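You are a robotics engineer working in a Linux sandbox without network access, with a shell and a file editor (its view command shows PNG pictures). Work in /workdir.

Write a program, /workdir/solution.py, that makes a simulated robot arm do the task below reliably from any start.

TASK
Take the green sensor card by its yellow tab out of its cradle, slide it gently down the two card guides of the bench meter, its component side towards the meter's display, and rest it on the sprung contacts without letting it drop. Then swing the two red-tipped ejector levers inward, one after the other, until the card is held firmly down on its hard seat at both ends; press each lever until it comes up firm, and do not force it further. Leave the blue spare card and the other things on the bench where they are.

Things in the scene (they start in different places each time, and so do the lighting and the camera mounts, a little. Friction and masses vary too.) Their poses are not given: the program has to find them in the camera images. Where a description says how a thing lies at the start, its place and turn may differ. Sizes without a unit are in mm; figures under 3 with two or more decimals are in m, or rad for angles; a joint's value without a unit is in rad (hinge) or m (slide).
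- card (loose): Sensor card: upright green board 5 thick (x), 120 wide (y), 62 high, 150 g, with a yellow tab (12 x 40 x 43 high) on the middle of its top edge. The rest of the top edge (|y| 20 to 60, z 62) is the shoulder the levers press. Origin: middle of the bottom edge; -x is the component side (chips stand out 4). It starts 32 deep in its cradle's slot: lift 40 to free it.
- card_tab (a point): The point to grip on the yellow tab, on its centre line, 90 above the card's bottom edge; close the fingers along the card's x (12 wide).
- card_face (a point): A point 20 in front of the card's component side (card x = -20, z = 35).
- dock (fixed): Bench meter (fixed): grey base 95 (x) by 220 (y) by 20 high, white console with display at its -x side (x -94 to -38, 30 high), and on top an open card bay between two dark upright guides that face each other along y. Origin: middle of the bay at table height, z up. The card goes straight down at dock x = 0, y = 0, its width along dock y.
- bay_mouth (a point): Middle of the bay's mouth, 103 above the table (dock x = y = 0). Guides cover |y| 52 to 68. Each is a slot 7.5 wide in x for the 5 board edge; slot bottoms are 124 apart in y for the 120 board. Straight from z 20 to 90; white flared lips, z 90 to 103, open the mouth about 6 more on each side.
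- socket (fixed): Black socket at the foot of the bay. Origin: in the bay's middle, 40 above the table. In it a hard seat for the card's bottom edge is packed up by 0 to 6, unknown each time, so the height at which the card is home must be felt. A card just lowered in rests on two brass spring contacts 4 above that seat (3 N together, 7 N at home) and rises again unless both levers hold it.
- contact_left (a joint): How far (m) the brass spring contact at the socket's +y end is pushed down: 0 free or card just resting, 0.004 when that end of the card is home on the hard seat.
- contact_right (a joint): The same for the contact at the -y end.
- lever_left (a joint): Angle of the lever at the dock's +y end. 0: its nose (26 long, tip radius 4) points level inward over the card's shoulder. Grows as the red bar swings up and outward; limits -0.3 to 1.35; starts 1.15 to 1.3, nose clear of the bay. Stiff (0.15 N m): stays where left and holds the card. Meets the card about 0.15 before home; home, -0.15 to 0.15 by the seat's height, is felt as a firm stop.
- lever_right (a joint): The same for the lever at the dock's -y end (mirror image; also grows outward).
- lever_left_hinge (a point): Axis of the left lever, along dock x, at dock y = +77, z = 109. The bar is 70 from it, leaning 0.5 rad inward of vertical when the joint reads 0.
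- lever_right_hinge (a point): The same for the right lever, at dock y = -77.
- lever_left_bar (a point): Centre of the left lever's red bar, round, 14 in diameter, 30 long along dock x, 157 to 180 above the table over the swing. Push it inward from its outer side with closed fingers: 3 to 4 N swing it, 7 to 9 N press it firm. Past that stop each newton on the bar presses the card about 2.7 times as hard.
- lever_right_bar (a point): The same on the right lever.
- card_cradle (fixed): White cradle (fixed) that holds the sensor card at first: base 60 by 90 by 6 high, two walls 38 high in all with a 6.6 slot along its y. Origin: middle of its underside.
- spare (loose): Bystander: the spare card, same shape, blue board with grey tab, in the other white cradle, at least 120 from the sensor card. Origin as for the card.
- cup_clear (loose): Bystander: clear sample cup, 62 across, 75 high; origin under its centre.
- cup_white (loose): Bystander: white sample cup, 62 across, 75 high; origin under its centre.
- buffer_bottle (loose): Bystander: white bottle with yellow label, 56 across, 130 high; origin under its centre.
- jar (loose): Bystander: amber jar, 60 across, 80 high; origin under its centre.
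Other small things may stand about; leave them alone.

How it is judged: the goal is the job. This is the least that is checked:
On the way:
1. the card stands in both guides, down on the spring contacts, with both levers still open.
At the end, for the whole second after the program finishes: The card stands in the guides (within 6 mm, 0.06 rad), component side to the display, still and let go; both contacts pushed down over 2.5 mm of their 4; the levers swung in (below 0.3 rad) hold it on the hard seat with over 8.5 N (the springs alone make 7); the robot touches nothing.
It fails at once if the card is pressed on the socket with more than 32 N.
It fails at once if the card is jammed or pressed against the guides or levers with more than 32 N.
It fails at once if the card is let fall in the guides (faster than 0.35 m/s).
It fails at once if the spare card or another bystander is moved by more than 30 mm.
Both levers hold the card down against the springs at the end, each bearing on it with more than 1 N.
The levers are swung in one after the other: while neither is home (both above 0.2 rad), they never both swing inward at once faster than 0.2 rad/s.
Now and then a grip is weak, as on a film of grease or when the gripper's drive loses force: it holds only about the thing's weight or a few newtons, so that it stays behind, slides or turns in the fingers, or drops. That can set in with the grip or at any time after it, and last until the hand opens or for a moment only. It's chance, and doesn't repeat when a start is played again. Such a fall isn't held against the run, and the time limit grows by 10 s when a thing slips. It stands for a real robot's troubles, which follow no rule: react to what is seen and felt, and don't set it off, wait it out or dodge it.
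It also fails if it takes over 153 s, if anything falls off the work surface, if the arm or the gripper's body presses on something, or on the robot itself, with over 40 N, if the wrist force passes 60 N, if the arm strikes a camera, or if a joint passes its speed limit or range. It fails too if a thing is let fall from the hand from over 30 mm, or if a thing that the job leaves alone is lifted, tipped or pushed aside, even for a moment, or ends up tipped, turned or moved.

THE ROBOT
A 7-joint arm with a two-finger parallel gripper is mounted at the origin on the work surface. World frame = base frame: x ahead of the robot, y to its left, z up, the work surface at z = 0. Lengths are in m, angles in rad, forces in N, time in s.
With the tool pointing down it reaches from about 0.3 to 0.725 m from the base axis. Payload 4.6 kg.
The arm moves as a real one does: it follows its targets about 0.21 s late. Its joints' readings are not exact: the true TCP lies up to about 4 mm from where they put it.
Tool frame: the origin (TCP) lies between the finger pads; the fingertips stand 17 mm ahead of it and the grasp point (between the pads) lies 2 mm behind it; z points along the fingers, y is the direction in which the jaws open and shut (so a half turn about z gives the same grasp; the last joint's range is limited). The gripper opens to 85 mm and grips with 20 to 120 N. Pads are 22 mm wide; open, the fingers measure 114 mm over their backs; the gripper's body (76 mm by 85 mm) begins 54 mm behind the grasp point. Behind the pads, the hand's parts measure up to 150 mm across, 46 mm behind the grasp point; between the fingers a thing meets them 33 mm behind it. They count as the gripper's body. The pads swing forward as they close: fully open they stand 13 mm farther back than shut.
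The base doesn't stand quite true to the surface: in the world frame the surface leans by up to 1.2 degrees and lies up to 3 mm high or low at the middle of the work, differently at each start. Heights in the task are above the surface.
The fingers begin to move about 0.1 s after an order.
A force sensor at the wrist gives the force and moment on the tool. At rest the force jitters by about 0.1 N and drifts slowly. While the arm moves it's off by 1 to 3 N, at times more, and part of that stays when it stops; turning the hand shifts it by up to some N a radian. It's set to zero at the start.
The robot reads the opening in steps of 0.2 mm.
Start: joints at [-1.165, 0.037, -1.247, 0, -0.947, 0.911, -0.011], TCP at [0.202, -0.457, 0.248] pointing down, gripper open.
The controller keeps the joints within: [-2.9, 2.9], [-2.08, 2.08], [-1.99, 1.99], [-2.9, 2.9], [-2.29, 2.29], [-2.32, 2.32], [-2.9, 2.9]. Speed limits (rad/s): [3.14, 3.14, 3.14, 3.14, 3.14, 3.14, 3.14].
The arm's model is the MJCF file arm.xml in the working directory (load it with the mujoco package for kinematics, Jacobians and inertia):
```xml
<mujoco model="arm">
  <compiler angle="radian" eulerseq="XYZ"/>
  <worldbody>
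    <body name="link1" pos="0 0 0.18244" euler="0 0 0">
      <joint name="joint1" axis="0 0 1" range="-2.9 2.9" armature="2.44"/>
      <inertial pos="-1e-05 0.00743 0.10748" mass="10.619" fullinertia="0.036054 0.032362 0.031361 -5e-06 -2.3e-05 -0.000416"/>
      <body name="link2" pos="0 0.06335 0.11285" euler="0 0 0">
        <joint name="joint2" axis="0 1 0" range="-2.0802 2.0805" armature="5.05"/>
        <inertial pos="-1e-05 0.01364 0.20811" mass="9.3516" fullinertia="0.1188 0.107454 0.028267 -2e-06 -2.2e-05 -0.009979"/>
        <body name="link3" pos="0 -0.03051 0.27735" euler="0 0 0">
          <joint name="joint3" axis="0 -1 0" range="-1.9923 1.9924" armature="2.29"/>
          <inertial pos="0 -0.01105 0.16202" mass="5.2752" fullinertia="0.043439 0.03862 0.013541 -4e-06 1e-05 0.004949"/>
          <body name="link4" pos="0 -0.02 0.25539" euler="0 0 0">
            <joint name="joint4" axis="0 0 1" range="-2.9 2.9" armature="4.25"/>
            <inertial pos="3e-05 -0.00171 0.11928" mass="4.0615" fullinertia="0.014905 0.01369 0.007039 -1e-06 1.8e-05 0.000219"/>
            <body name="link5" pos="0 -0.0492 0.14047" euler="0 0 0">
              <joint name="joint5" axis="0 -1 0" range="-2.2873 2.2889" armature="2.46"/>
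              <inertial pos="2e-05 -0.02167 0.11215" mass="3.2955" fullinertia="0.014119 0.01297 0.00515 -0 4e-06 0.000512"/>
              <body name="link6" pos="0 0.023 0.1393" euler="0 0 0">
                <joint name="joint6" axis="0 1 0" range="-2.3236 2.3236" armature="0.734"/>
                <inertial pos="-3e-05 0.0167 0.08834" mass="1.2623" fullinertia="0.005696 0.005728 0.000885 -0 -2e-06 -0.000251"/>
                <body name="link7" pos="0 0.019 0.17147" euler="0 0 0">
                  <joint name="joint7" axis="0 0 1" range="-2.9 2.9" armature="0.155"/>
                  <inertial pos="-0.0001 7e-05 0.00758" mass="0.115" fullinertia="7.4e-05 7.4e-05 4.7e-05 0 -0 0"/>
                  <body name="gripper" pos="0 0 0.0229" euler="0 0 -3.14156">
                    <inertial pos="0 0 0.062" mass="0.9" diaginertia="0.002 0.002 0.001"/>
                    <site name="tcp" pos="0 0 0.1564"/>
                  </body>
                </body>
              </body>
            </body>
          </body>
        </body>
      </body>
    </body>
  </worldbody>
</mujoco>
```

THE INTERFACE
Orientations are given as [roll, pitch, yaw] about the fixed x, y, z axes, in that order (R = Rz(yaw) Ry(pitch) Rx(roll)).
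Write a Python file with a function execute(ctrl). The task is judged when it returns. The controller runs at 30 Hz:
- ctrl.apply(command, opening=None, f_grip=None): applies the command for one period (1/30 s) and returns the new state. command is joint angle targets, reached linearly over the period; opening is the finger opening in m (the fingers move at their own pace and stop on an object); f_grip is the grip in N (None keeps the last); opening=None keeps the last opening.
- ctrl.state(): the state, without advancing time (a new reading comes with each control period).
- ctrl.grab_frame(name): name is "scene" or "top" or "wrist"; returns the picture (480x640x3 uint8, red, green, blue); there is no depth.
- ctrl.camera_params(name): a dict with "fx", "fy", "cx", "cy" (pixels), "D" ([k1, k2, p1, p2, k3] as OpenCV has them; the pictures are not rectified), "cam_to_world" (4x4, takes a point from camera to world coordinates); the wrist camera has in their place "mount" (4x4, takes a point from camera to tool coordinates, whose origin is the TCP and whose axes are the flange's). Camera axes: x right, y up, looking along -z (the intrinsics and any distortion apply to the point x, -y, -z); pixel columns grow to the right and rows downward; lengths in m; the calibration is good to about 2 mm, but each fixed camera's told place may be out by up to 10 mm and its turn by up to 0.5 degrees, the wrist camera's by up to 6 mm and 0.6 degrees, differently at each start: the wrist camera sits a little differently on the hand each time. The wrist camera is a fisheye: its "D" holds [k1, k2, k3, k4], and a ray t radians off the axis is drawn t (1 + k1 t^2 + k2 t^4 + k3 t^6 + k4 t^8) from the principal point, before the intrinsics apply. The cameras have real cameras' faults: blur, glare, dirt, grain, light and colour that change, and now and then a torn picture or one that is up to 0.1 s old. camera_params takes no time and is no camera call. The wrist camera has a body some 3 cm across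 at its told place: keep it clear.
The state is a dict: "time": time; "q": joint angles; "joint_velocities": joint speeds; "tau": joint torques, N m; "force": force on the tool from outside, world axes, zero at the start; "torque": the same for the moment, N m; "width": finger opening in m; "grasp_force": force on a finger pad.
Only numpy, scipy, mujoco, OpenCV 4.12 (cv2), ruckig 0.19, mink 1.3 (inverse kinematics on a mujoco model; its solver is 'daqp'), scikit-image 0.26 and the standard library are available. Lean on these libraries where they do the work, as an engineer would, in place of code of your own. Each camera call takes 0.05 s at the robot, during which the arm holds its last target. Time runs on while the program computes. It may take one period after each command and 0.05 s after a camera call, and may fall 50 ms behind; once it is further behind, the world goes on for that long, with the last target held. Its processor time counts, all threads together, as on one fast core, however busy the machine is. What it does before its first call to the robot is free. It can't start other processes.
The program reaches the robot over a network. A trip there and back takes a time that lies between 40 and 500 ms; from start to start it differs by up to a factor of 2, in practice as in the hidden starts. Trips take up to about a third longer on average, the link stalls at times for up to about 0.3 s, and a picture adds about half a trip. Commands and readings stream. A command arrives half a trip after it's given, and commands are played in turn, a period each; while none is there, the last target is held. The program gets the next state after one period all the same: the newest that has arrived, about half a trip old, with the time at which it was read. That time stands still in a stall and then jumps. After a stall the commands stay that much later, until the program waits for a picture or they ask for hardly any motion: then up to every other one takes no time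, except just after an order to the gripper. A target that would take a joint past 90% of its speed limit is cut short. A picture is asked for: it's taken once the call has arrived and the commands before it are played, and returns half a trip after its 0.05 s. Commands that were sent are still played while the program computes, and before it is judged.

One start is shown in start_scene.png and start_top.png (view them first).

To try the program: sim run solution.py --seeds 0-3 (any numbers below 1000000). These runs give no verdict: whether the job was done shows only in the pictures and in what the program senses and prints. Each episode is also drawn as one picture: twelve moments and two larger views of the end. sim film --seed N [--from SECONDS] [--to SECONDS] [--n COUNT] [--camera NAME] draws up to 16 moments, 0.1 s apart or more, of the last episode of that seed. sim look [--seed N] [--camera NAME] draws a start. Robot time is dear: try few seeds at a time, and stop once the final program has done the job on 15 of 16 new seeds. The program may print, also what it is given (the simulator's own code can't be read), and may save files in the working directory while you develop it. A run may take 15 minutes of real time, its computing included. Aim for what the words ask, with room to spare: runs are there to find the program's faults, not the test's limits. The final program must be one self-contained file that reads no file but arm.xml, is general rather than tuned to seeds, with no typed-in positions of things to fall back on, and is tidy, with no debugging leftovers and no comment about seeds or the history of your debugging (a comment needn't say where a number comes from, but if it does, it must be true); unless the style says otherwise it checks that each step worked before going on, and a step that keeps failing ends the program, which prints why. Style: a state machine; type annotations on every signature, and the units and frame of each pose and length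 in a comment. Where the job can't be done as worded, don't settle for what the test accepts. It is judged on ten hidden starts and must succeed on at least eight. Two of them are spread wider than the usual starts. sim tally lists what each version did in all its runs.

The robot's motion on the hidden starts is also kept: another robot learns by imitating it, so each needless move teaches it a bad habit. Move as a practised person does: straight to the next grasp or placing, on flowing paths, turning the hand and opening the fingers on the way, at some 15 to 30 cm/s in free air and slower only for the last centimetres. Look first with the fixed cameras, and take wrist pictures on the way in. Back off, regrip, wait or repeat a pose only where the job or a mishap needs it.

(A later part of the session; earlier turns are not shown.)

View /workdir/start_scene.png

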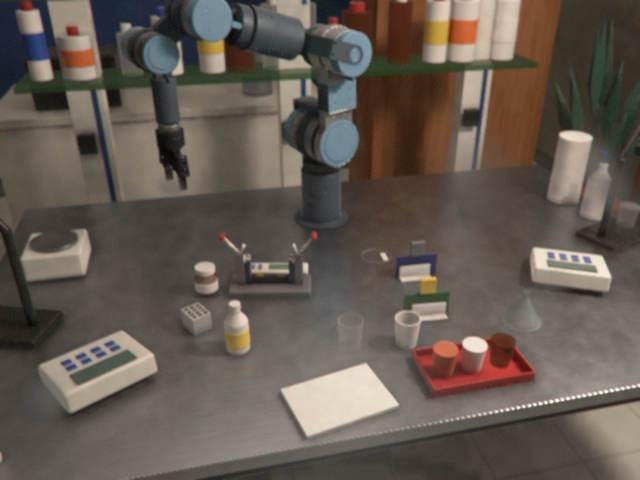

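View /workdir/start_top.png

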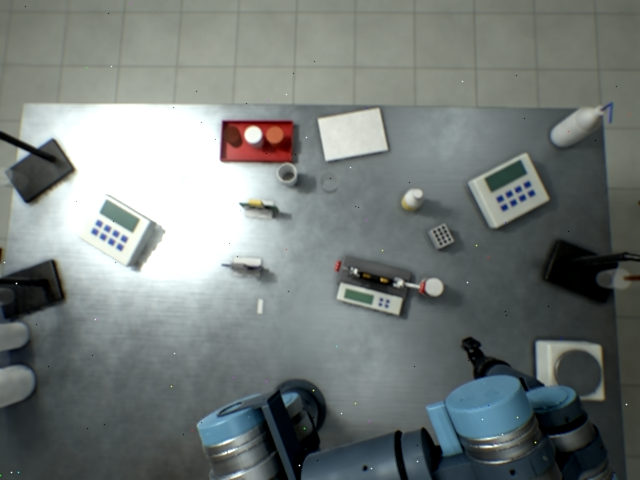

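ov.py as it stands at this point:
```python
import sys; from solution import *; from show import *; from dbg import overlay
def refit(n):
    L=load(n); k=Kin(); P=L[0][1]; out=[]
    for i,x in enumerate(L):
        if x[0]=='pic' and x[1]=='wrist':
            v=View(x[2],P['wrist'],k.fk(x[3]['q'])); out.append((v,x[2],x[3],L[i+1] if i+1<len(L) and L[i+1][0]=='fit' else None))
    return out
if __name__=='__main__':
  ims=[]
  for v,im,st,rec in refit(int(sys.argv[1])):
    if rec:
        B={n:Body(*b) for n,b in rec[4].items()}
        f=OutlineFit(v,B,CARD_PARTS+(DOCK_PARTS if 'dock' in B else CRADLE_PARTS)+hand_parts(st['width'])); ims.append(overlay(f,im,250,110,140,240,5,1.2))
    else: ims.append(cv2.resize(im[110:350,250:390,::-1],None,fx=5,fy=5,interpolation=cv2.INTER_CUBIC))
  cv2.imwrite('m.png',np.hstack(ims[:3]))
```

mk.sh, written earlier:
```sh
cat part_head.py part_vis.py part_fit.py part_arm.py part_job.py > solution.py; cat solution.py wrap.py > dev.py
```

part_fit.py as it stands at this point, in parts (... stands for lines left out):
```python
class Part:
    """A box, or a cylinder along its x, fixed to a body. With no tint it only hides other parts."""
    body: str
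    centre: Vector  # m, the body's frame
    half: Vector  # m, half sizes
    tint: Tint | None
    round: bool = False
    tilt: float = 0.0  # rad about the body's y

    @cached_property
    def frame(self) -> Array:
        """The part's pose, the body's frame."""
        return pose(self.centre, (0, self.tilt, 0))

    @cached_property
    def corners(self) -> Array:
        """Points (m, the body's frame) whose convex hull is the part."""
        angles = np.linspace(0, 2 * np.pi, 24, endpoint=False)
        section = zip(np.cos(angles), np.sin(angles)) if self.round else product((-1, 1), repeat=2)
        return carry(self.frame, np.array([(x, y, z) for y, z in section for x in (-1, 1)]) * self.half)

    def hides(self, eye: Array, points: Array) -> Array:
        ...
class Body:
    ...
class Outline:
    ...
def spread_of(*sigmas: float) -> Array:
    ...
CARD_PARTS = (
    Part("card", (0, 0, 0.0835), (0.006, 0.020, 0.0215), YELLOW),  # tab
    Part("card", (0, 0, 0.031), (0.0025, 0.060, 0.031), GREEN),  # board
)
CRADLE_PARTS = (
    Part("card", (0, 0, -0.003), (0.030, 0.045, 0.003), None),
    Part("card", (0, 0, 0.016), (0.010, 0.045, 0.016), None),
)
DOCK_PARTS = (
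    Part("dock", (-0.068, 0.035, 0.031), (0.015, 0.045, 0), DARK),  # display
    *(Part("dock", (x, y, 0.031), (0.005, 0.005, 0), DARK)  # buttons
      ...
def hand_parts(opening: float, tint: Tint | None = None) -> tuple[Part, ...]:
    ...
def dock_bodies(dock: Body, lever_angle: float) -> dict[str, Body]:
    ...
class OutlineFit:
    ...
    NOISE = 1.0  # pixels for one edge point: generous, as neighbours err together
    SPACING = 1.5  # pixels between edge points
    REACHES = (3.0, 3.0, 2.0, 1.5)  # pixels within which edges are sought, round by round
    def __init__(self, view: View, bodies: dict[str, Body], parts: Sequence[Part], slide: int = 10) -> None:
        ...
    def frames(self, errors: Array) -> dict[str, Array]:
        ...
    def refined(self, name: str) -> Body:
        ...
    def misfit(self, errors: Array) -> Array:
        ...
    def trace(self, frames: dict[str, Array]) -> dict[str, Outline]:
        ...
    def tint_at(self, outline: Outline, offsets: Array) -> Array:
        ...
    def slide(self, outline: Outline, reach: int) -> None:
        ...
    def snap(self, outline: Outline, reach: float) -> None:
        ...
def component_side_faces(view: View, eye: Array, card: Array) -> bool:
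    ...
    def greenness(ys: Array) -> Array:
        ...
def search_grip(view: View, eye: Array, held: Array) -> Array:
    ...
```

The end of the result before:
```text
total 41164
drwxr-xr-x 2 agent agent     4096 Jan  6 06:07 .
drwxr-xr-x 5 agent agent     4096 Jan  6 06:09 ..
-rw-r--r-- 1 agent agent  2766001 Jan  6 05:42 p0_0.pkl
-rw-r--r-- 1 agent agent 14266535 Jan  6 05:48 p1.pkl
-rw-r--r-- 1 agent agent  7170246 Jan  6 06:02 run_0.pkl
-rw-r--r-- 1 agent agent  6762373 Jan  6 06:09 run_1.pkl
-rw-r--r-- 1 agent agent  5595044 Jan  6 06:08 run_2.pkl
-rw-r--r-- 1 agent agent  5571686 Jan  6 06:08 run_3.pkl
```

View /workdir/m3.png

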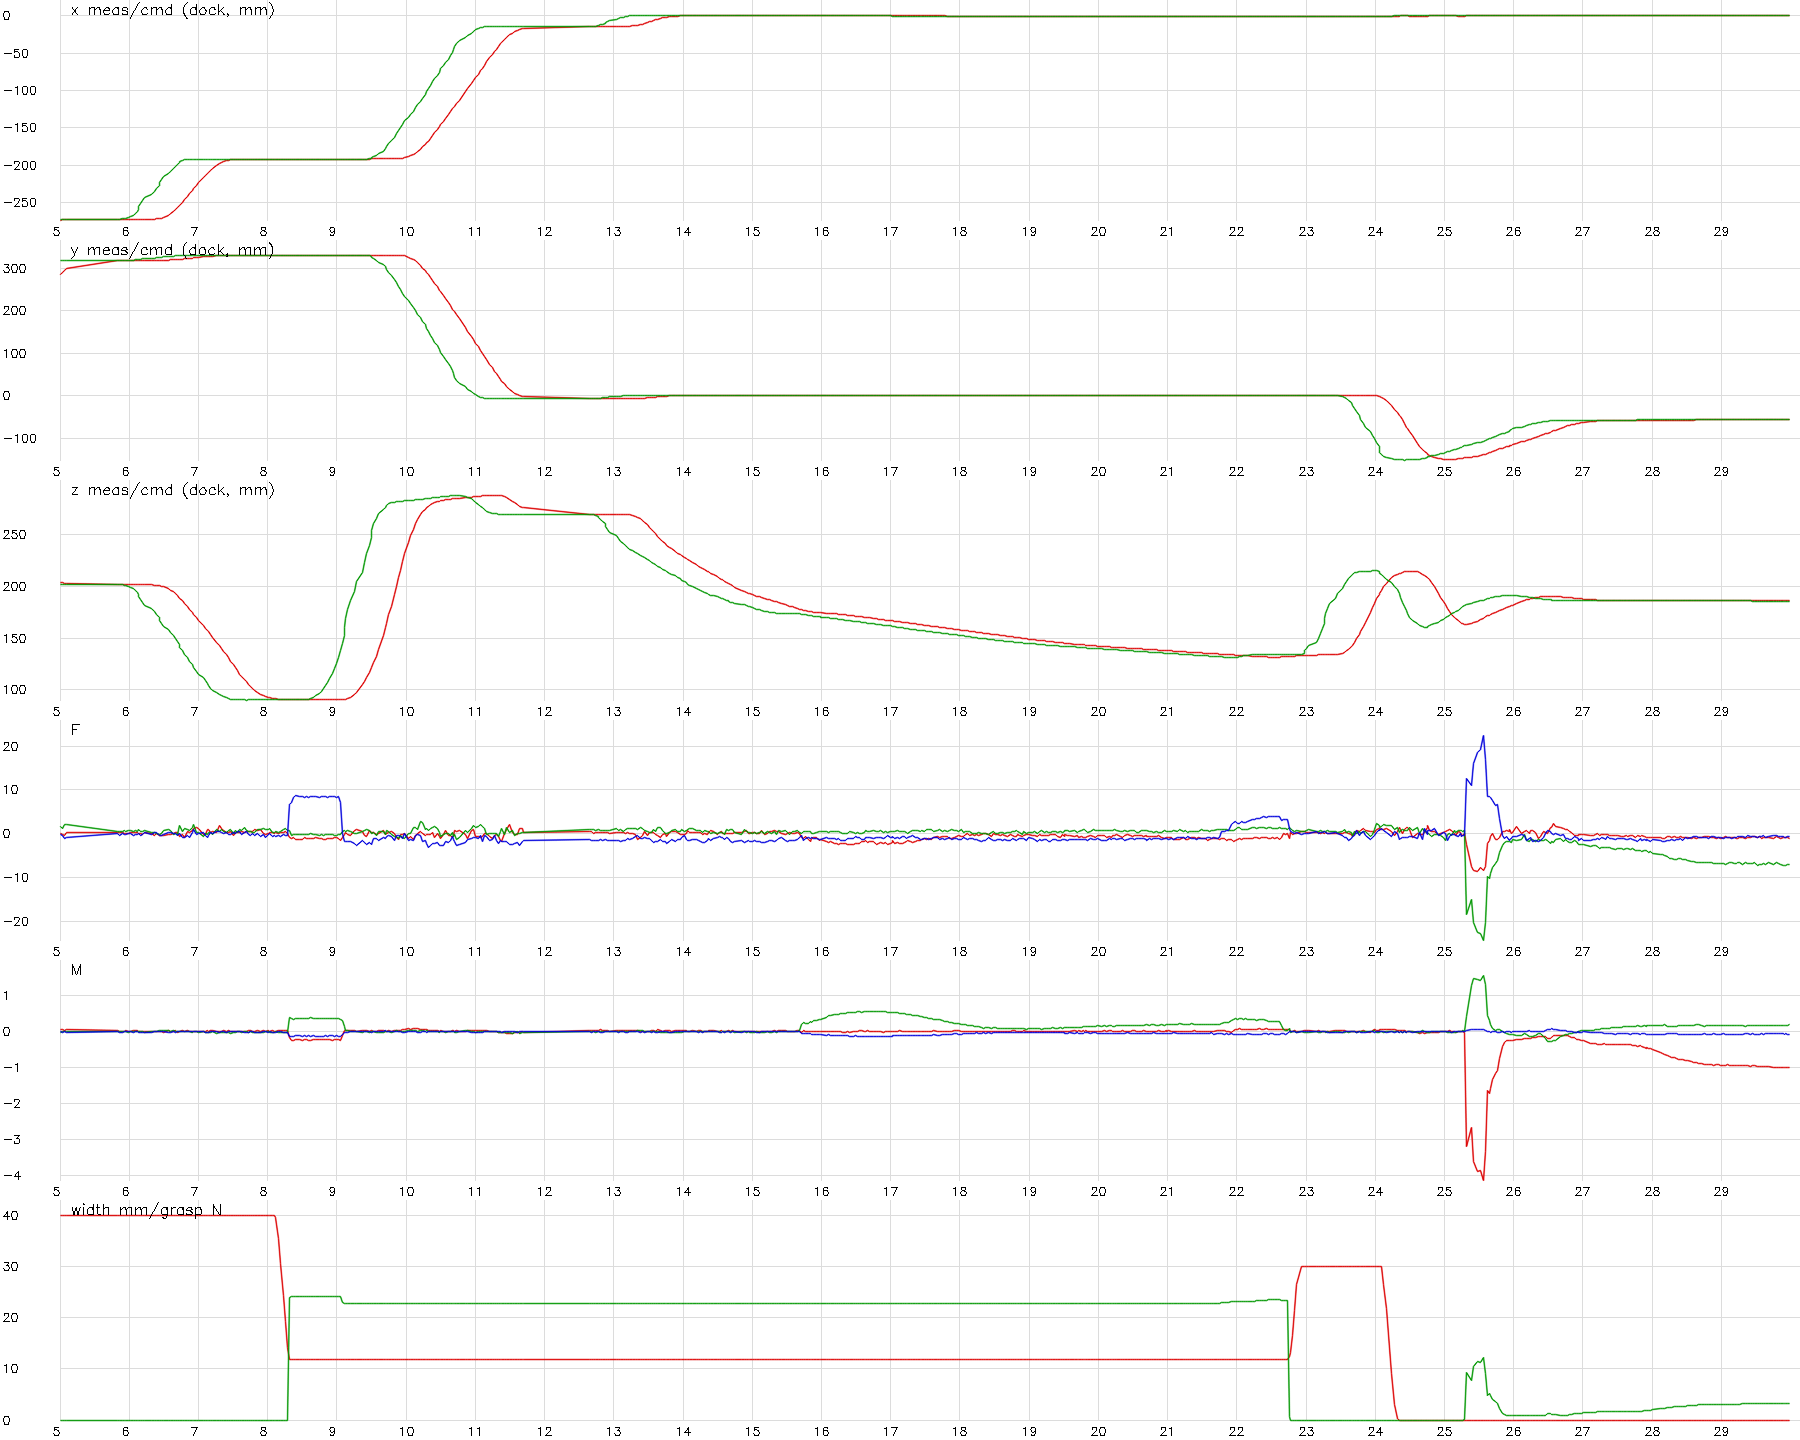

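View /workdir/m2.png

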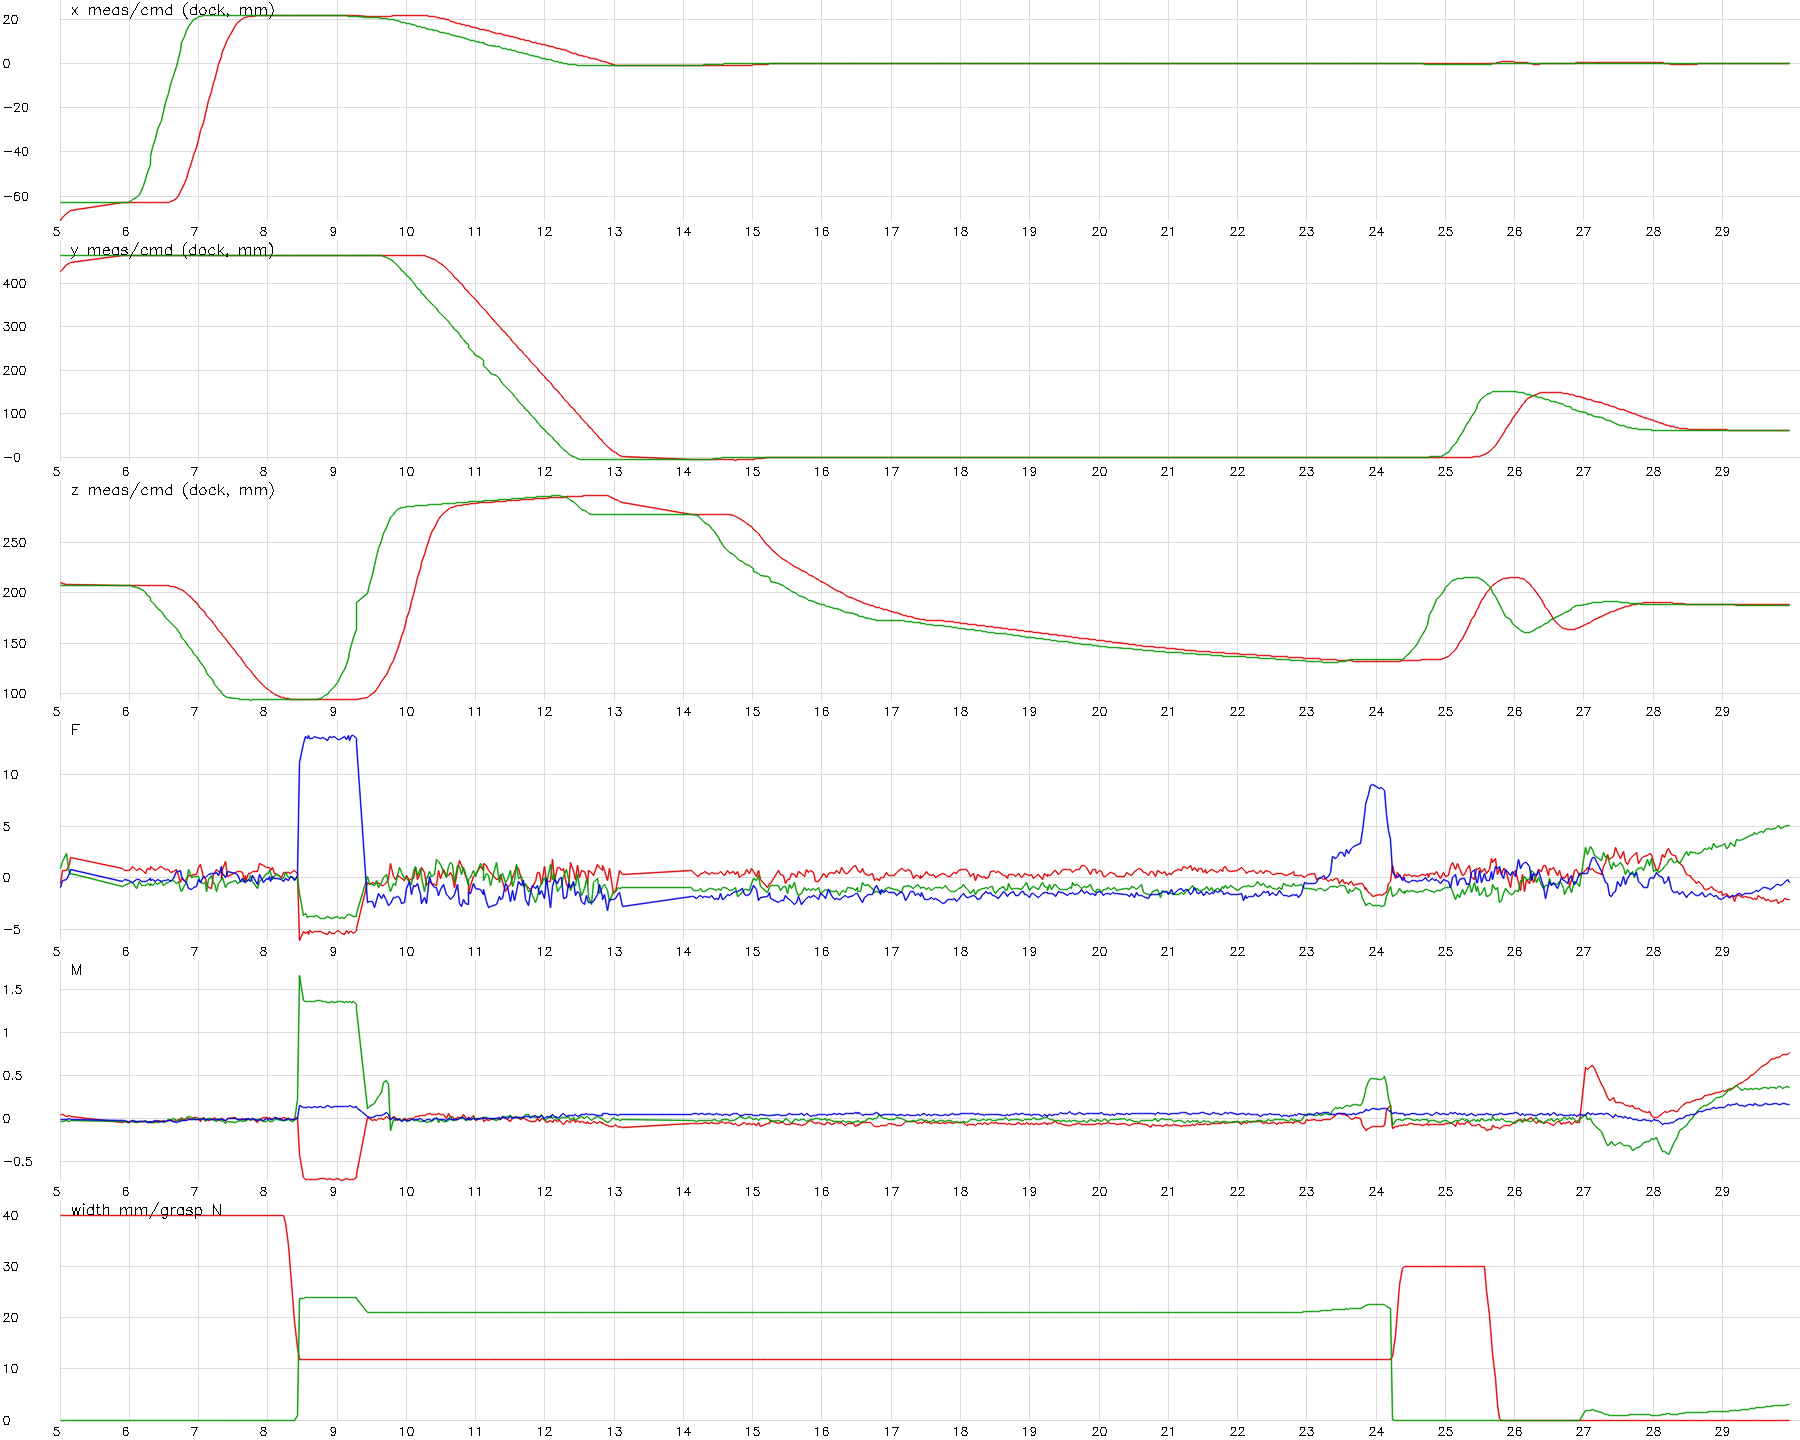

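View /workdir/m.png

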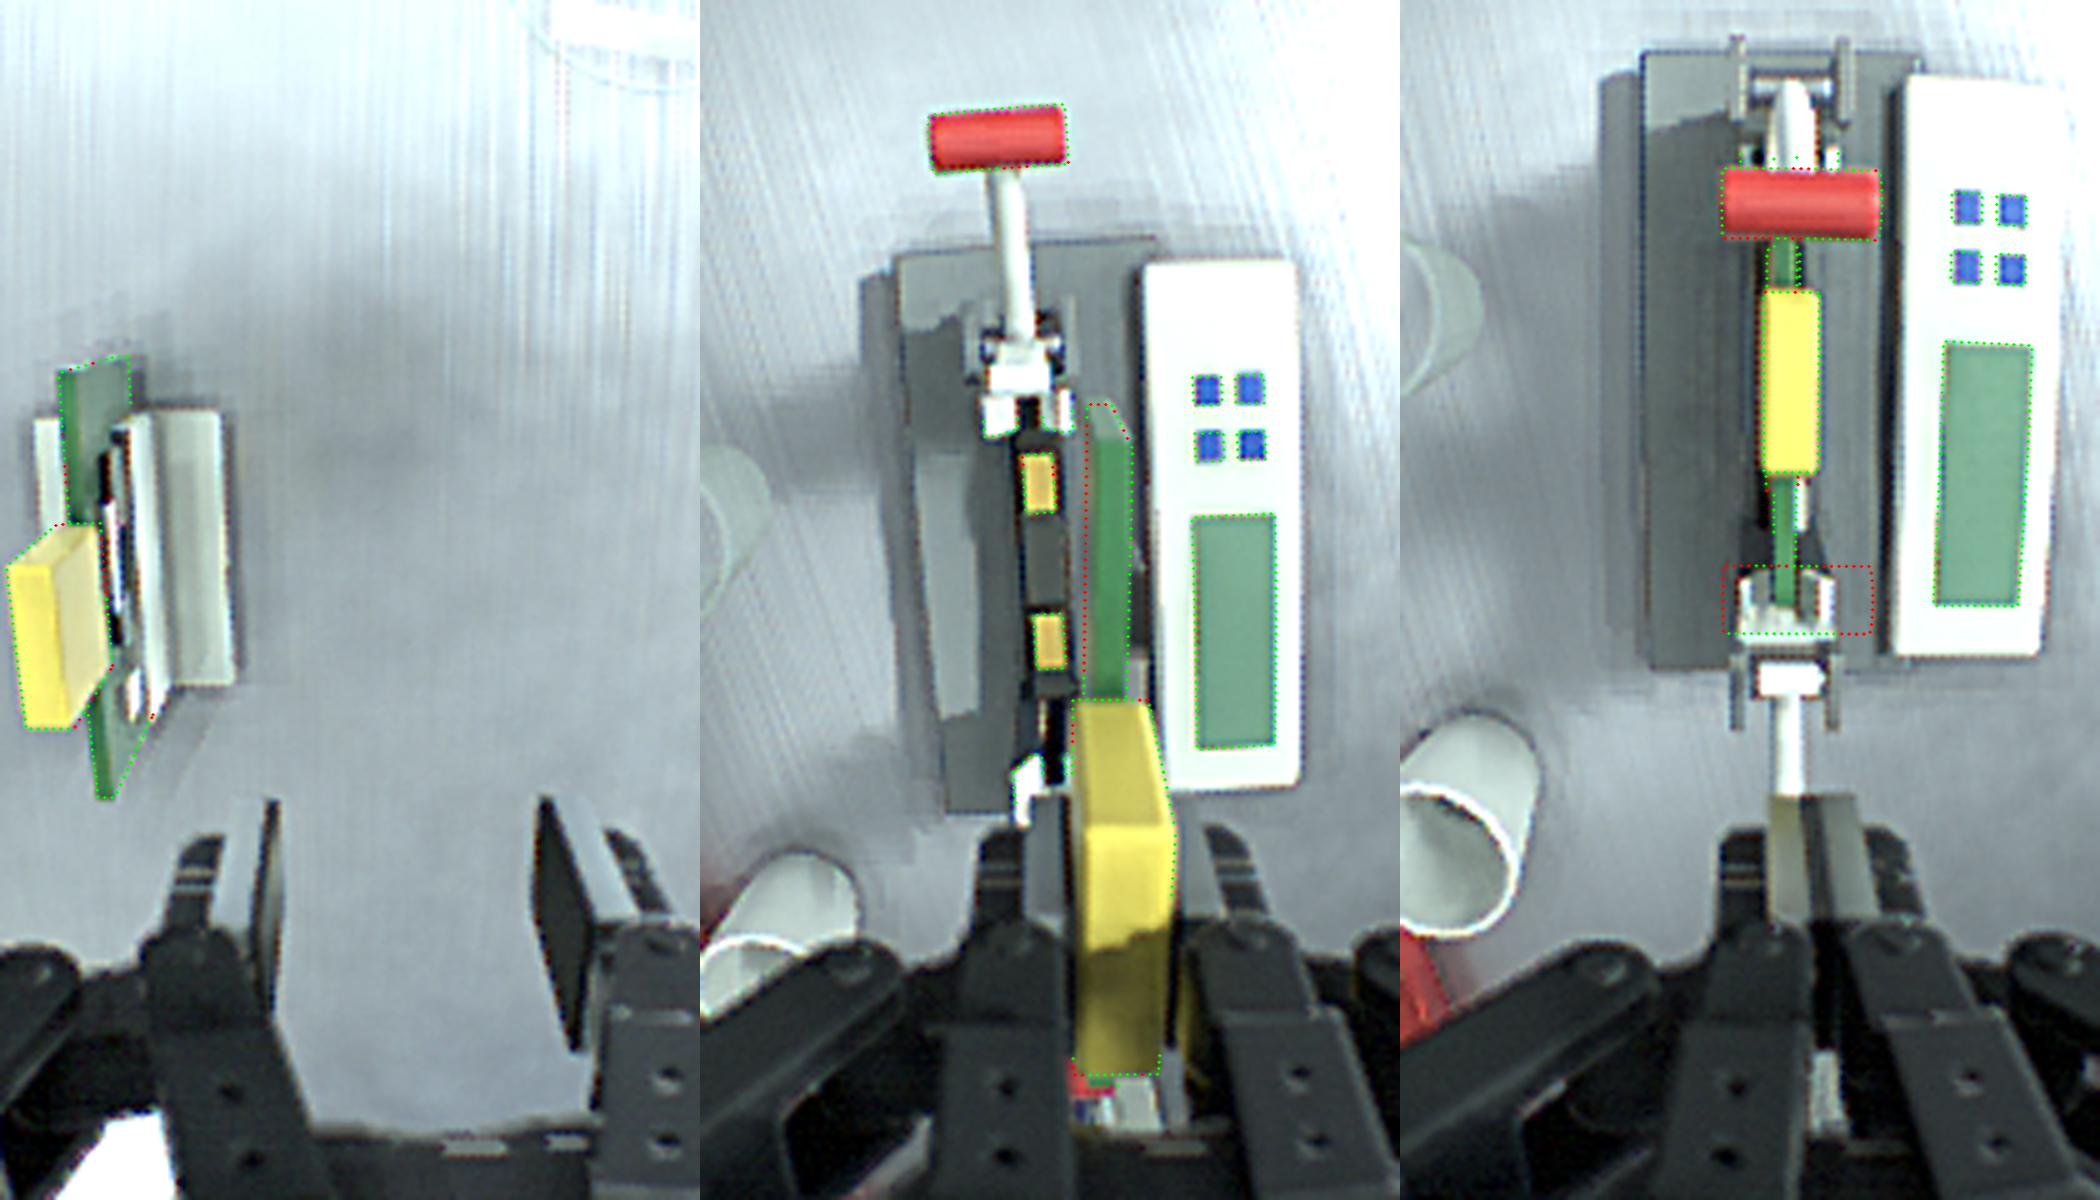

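```bash
cd /workdir; python - <<'E'
from ov import *
np.set_printoptions(precision=2,suppress=True,linewidth=170)
ims=[]
for n in (0,2,3):
    v,im,st,rec=refit(n)[0]; B={n:Body(*b) for n,b in rec[4].items()}
    f=OutlineFit(v,B,CARD_PARTS+CRADLE_PARTS+hand_parts(st['width'],DARK)); 
    E=np.linalg.inv(f.poses['eye'])@f.poses['card']; print(np.linalg.inv(E)[:3,3])
    z,y=np.mgrid[.07:0:-.0002,-.065:.065:.0002]
    r=v.read(v.rgb,v.project(carry(E,np.stack([0*y-.0025,y,z],-1))))
    for k in (39,42,45): print(k,(r[int((70-k)/.2),::25]@GREEN).round())
    ims.append(np.vstack([overlay(f,im,240,160,130,170,5,1.1),cv2.convertScaleAbs(r[...,::-1])[:,:650]]))
cv2.imwrite('m.png',np.hstack(ims))
# multi-view check of the card's size
o,p,l=pickle.load(open('data/p1.pkl','rb')); P={x[0]:x for x in p}
fits=[]
for t in ['c0','c1','c2','c3','c4','c5','c6']:
    _,im,T,st=P[t]; v=View(im,o['wrist'],T); eye=Body('tool',v.mount@pose((.0041,-.0033,.001),np.radians([.2,.1,.3])),spread_of(*[1e-6]*6))
    f=OutlineFit(v,{'eye':eye,'card':Body('world',pose((.5473,.2011,-.002),(0,.017,-.168)),spread_of(.01,.01,.01,.012,.03,.05))},CARD_PARTS+CRADLE_PARTS+hand_parts(st['width'])); fits.append(f); print(t,f.poses['card'][:3,3]*1e3)
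def res(x):
    out=[]
    for f in fits:
        O=f.outlines['card']; tab=O.tints[:,0]>0; C=pose(x[:3],x[3:6])
        px=f.view.project(carry(np.linalg.solve(f.poses['eye'],C),O.points)); out.append((np.einsum('ij,ij->i',px-O.pixels,O.normals)-np.where(tab,x[6],x[7]))[O.found])
    return np.concatenate(out)
r=least_squares(res,[.5473,.2011,-.002,0,.017,-.168,0,0],loss='cauchy',f_scale=.5,x_scale='jac'); print(r.x[:3]*1e3,r.x[3:6]*57.3,r.x[6:],np.median(abs(r.fun)))
for n in (0,2,3):
    s=series(n); d=(s['C'][:,:3,3]-s['T'][:,:3,3]); 
    for t in ((43.5,61,72.5,82.5) if n==0 else (40,)):
        i=np.searchsorted(s['t'],t); print(n,t,d[i]*1e3,s['F'][i-5:i+5].mean(0))
E
```

View /workdir/m.png

```text
[-0.06 -0.08  0.32]
39 [ -7.  23.  18.  22.  22.  17. -16. -11. -16.  -7. -18. -28. -19.  -5.   1.  25.  -6. -10.  24.  11.   4.  -3.   4.  21.  23.  17.]
42 [ -6.  21.  19.  19.  25.  22. -19.  -1.  -3. -17. -29. -25. -40. -35.  -3. -11.  36.   4.  26.  23.   5.   5.  17.  24.  27.  24.]
45 [ -5.  19.  21.  19.  25.  23.   1.   3.   8. -11. -21. -28. -19. -49. -23.  -8.   6.  45.  26.  16.  15.   3.  23.  26.  25.  14.]
[-0.07 -0.08  0.33]
39 [-2.  8. 12. 16. 10.  9.  3. -1. -3.  7.  6.  5. 11. 17. 32. 26. -3. -1. 14. 17. 10.  6.  9. 12. 12. 15.]
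42 [ -1.   9.  12.  13.  10.  10.   5.  -0.  -9.  11.  14.   6.  12.  10.  20.  43.  -6. -11.  12.  10.   4.   5.  17.  12.  13.   8.]
45 [ 0.  9. 12. 13. 10. 11. 10.  9.  2. 20.  9.  5.  3.  6.  3. 21. -3. -3.  2.  4.  2.  5.  6. 11. 13.  1.]
[-0.07 -0.08  0.33]
39 [ -1.   6.  14.  14.  13.  13.   8. -14. -12. -25.  -9. -15.   1.  -4.  10.   8. -19. -13.  13.   9.  -6.  -7.   1.  14.  16.   3.]
42 [ -1.   6.  15.  15.  15.  14.   9.   3.  -1.   6.  -4. -61. -18. -12.  -3.   8.  -8.   3.  15.  12.   0.   5.  12.  14.  15.   8.]
45 [ -2.   7.  14.  15.  16.  16.   9.   8.  14.  12.   3. -13. -28. -18. -21.  -2.   4.  15.  20.  15.  -1.   6.  19.  16.  16.  16.]
c0 [549.85 206.86  -6.51]
c1 [548.94 200.87  -3.38]
c2 [548.35 202.52  -5.65]
c3 [547.37 201.18  -2.91]
c4 [547.44 201.24  -3.16]
c5 [547.35 201.16  -2.94]
c6 [547.17 201.43  -4.19]
[547.29 200.45   0.42] [ 0.25  0.99 -9.72] [0.38 0.06] 0.18567948263031672
0 43.5 [-0.03  0.32 -0.44] [-0.14 -4.73  9.96]
0 61 [0.11 0.86 0.26] [1.95 4.47 8.75]
0 72.5 [-0.02  0.29 -0.3 ] [ 0.18 -6.93  6.47]
0 82.5 [-0.02  0.73  0.46] [-0.51  6.49  7.66]
2 40 [ 0.17 -0.77 -0.19] [-1.88  6.86  0.6 ]
3 40 [ 0.05  0.71 -0.23] [-1.07 -7.85 -0.28]
```

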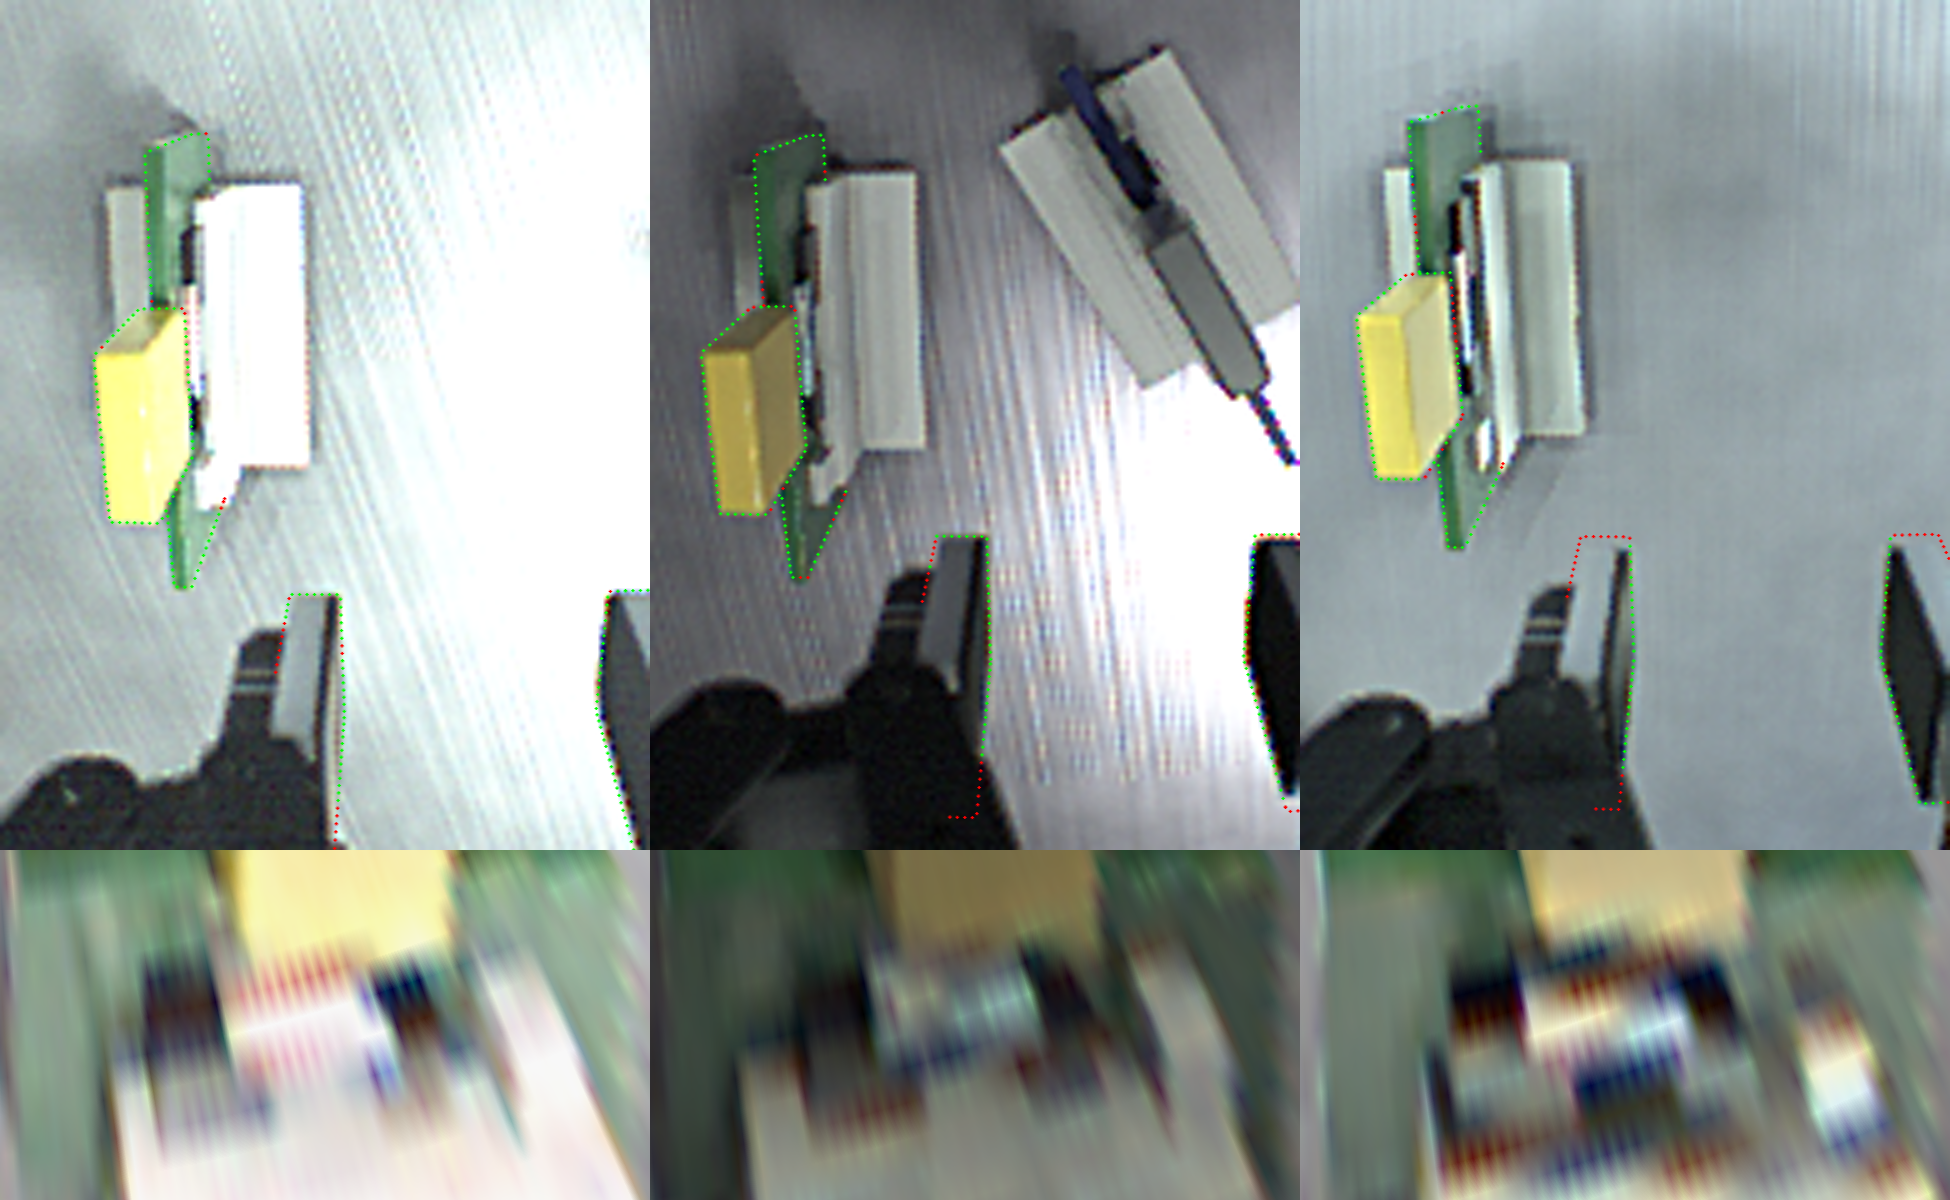

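```bash
cd /workdir; python - <<'E'
s=open('part_fit.py').read()
s=s.replace('''    tilt: float = 0.0  # rad about the body's y
''','''    tilt: float = 0.0  # rad about the body's y
    bevel: float = 0.0  # m taken off a box's edges
''')
s=s.replace('''        return carry(self.frame, np.array([(x, y, z) for y, z in section for x in (-1, 1)]) * self.half)
''','''        signs = np.array([(x, y, z) for y, z in section for x in (-1, 1)])
        sizes = self.half - self.bevel * (1 - np.eye(3)) if self.bevel else [self.half]
        return carry(self.frame, np.vstack([signs * size for size in sizes]))
''')
open('part_fit.py','w').write(s)
E
sh mk.sh; cat > cal.py <<'E'
from ov import *
np.set_printoptions(precision=2,suppress=True,linewidth=170)
o,p,l=pickle.load(open('data/p1.pkl','rb')); P={x[0]:x for x in p}
for bev,sh,bb in ((0,0,0),(.001,0,0),(.0015,0,0),(.002,0,0),(.0015,0,.0005),(.0015,0,.001),(0,.0004,0),(.001,.0002,0),(.001,.0002,.0007)):
    CP=(Part("card",(0,0,.0835),np.array((.006,.02,.0215))-sh,YELLOW,bevel=bev),Part("card",(0,0,.031),np.array((.0025,.06,.031)),GREEN,bevel=bb))
    fits=[]
    for t in ['c0','c1','c2','c3','c4','c5','c6']:
        _,im,T,st=P[t]; v=View(im,o['wrist'],T); eye=Body('tool',v.mount@pose((.0041,-.0033,.001),np.radians([.2,.1,.3])),spread_of(*[1e-6]*6))
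        fits.append(OutlineFit(v,{'eye':eye,'card':Body('world',pose((.5473,.2011,-.002),(0,.017,-.168)),spread_of(.01,.01,.02,.012,.03,.05))},CP+CRADLE_PARTS+hand_parts(st['width'])))
    def res(x):
        out=[]
        for f in fits:
            O=f.outlines['card']; tab=O.tints[:,0]>0; C=pose(x[:3],x[3:6])
            px=f.view.project(carry(np.linalg.solve(f.poses['eye'],C),O.points)); out.append((np.einsum('ij,ij->i',px-O.pixels,O.normals)-np.where(tab,x[6],x[7]))[O.found])
        return np.concatenate(out)
    r=least_squares(res,[.5473,.2011,-.002,0,.017,-.168,0,0],loss='cauchy',f_scale=.5,x_scale='jac')
    zs=[]
    for n in (0,2,3):
        v,im,st,rec=refit(n)[0]; B={n:Body(*b) for n,b in rec[4].items()}; B['card']=Body('world',B['card'].guess,spread_of(.01,.01,.02,.01,.01,.05))
        zs.append(OutlineFit(v,B,CP+CRADLE_PARTS+hand_parts(st['width'],DARK)).poses['card'][2,3]*1e3)
    print(bev,sh,bb,'single z',np.array([f.poses['card'][2,3]*1e3 for f in fits]),'multi',r.x[:3]*1e3,r.x[6:],np.mean(abs(r.fun)).round(3),np.array(zs))
ims=[]
for n in (0,2,3):
    v,im,st,rec=refit(n)[0]; ims.append(cv2.resize(cv2.convertScaleAbs(im[260:380,270:400,::-1],alpha=1.3),None,fx=7,fy=7,interpolation=cv2.INTER_CUBIC))
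ims.append(cv2.resize(cv2.convertScaleAbs(P['c4'][1][260:380,270:400,::-1],alpha=2),None,fx=7,fy=7,interpolation=cv2.INTER_CUBIC))
cv2.imwrite('m.png',np.vstack([np.hstack(ims[:2]),np.hstack(ims[2:])]))
E
python cal.py
```

View /workdir/m.png

```text
0 0 0 single z [-9.62 -3.39 -5.83 -2.95 -3.22 -2.98 -4.06] multi [547.28 200.46   0.41] [0.38 0.06] 0.269 [ 2.85 -0.97  1.  ]
0.001 0 0 single z [ 0.64 -0.72 -2.45 -1.02 -1.26 -1.04 -2.23] multi [547.2  200.31   0.71] [0.21 0.07] 0.239 [5.26 2.15 3.72]
0.0015 0 0 single z [ 1.78  0.34 -0.22 -0.09 -0.38 -0.18 -3.61] multi [547.12 200.21   0.86] [0.11 0.08] 0.243 [6.37 4.06 5.  ]
0.002 0 0 single z [ 3.55  1.27  2.21  0.95  0.46  0.61 -1.91] multi [547.06 200.13   1.  ] [-0.    0.09] 0.27 [7.71 5.79 6.6 ]
0.0015 0 0.0005 single z [ 2.54  0.81 -0.19  0.01 -0.27 -0.17 -3.59] multi [547.14 200.29   0.96] [0.11 0.04] 0.246 [6.91 4.32 5.5 ]
0.0015 0 0.001 single z [ 1.9   1.47 -0.46  0.07 -0.14 -0.08 -3.52] multi [547.11 200.31   1.04] [0.12 0.01] 0.25 [7.13 4.92 5.8 ]
0 0.0004 0 single z [ 0.62 -0.54 -0.71  1.29  1.06  1.19  1.49] multi [547.28 200.38   0.57] [-0.05  0.06] 0.247 [5.83 3.08 3.98]
0.001 0.0002 0 single z [ 2.25  0.36  0.43  0.79  0.56  0.76 -1.15] multi [547.18 200.28   0.78] [-0.01  0.08] 0.229 [6.64 4.43 5.11]
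0.001 0.0002 0.0007 single z [ 2.02  1.07  0.    1.32  1.06  1.25 -1.01] multi [547.17 200.36   0.9 ] [-0.01  0.02] 0.24 [7.35 5.03 5.93]
```

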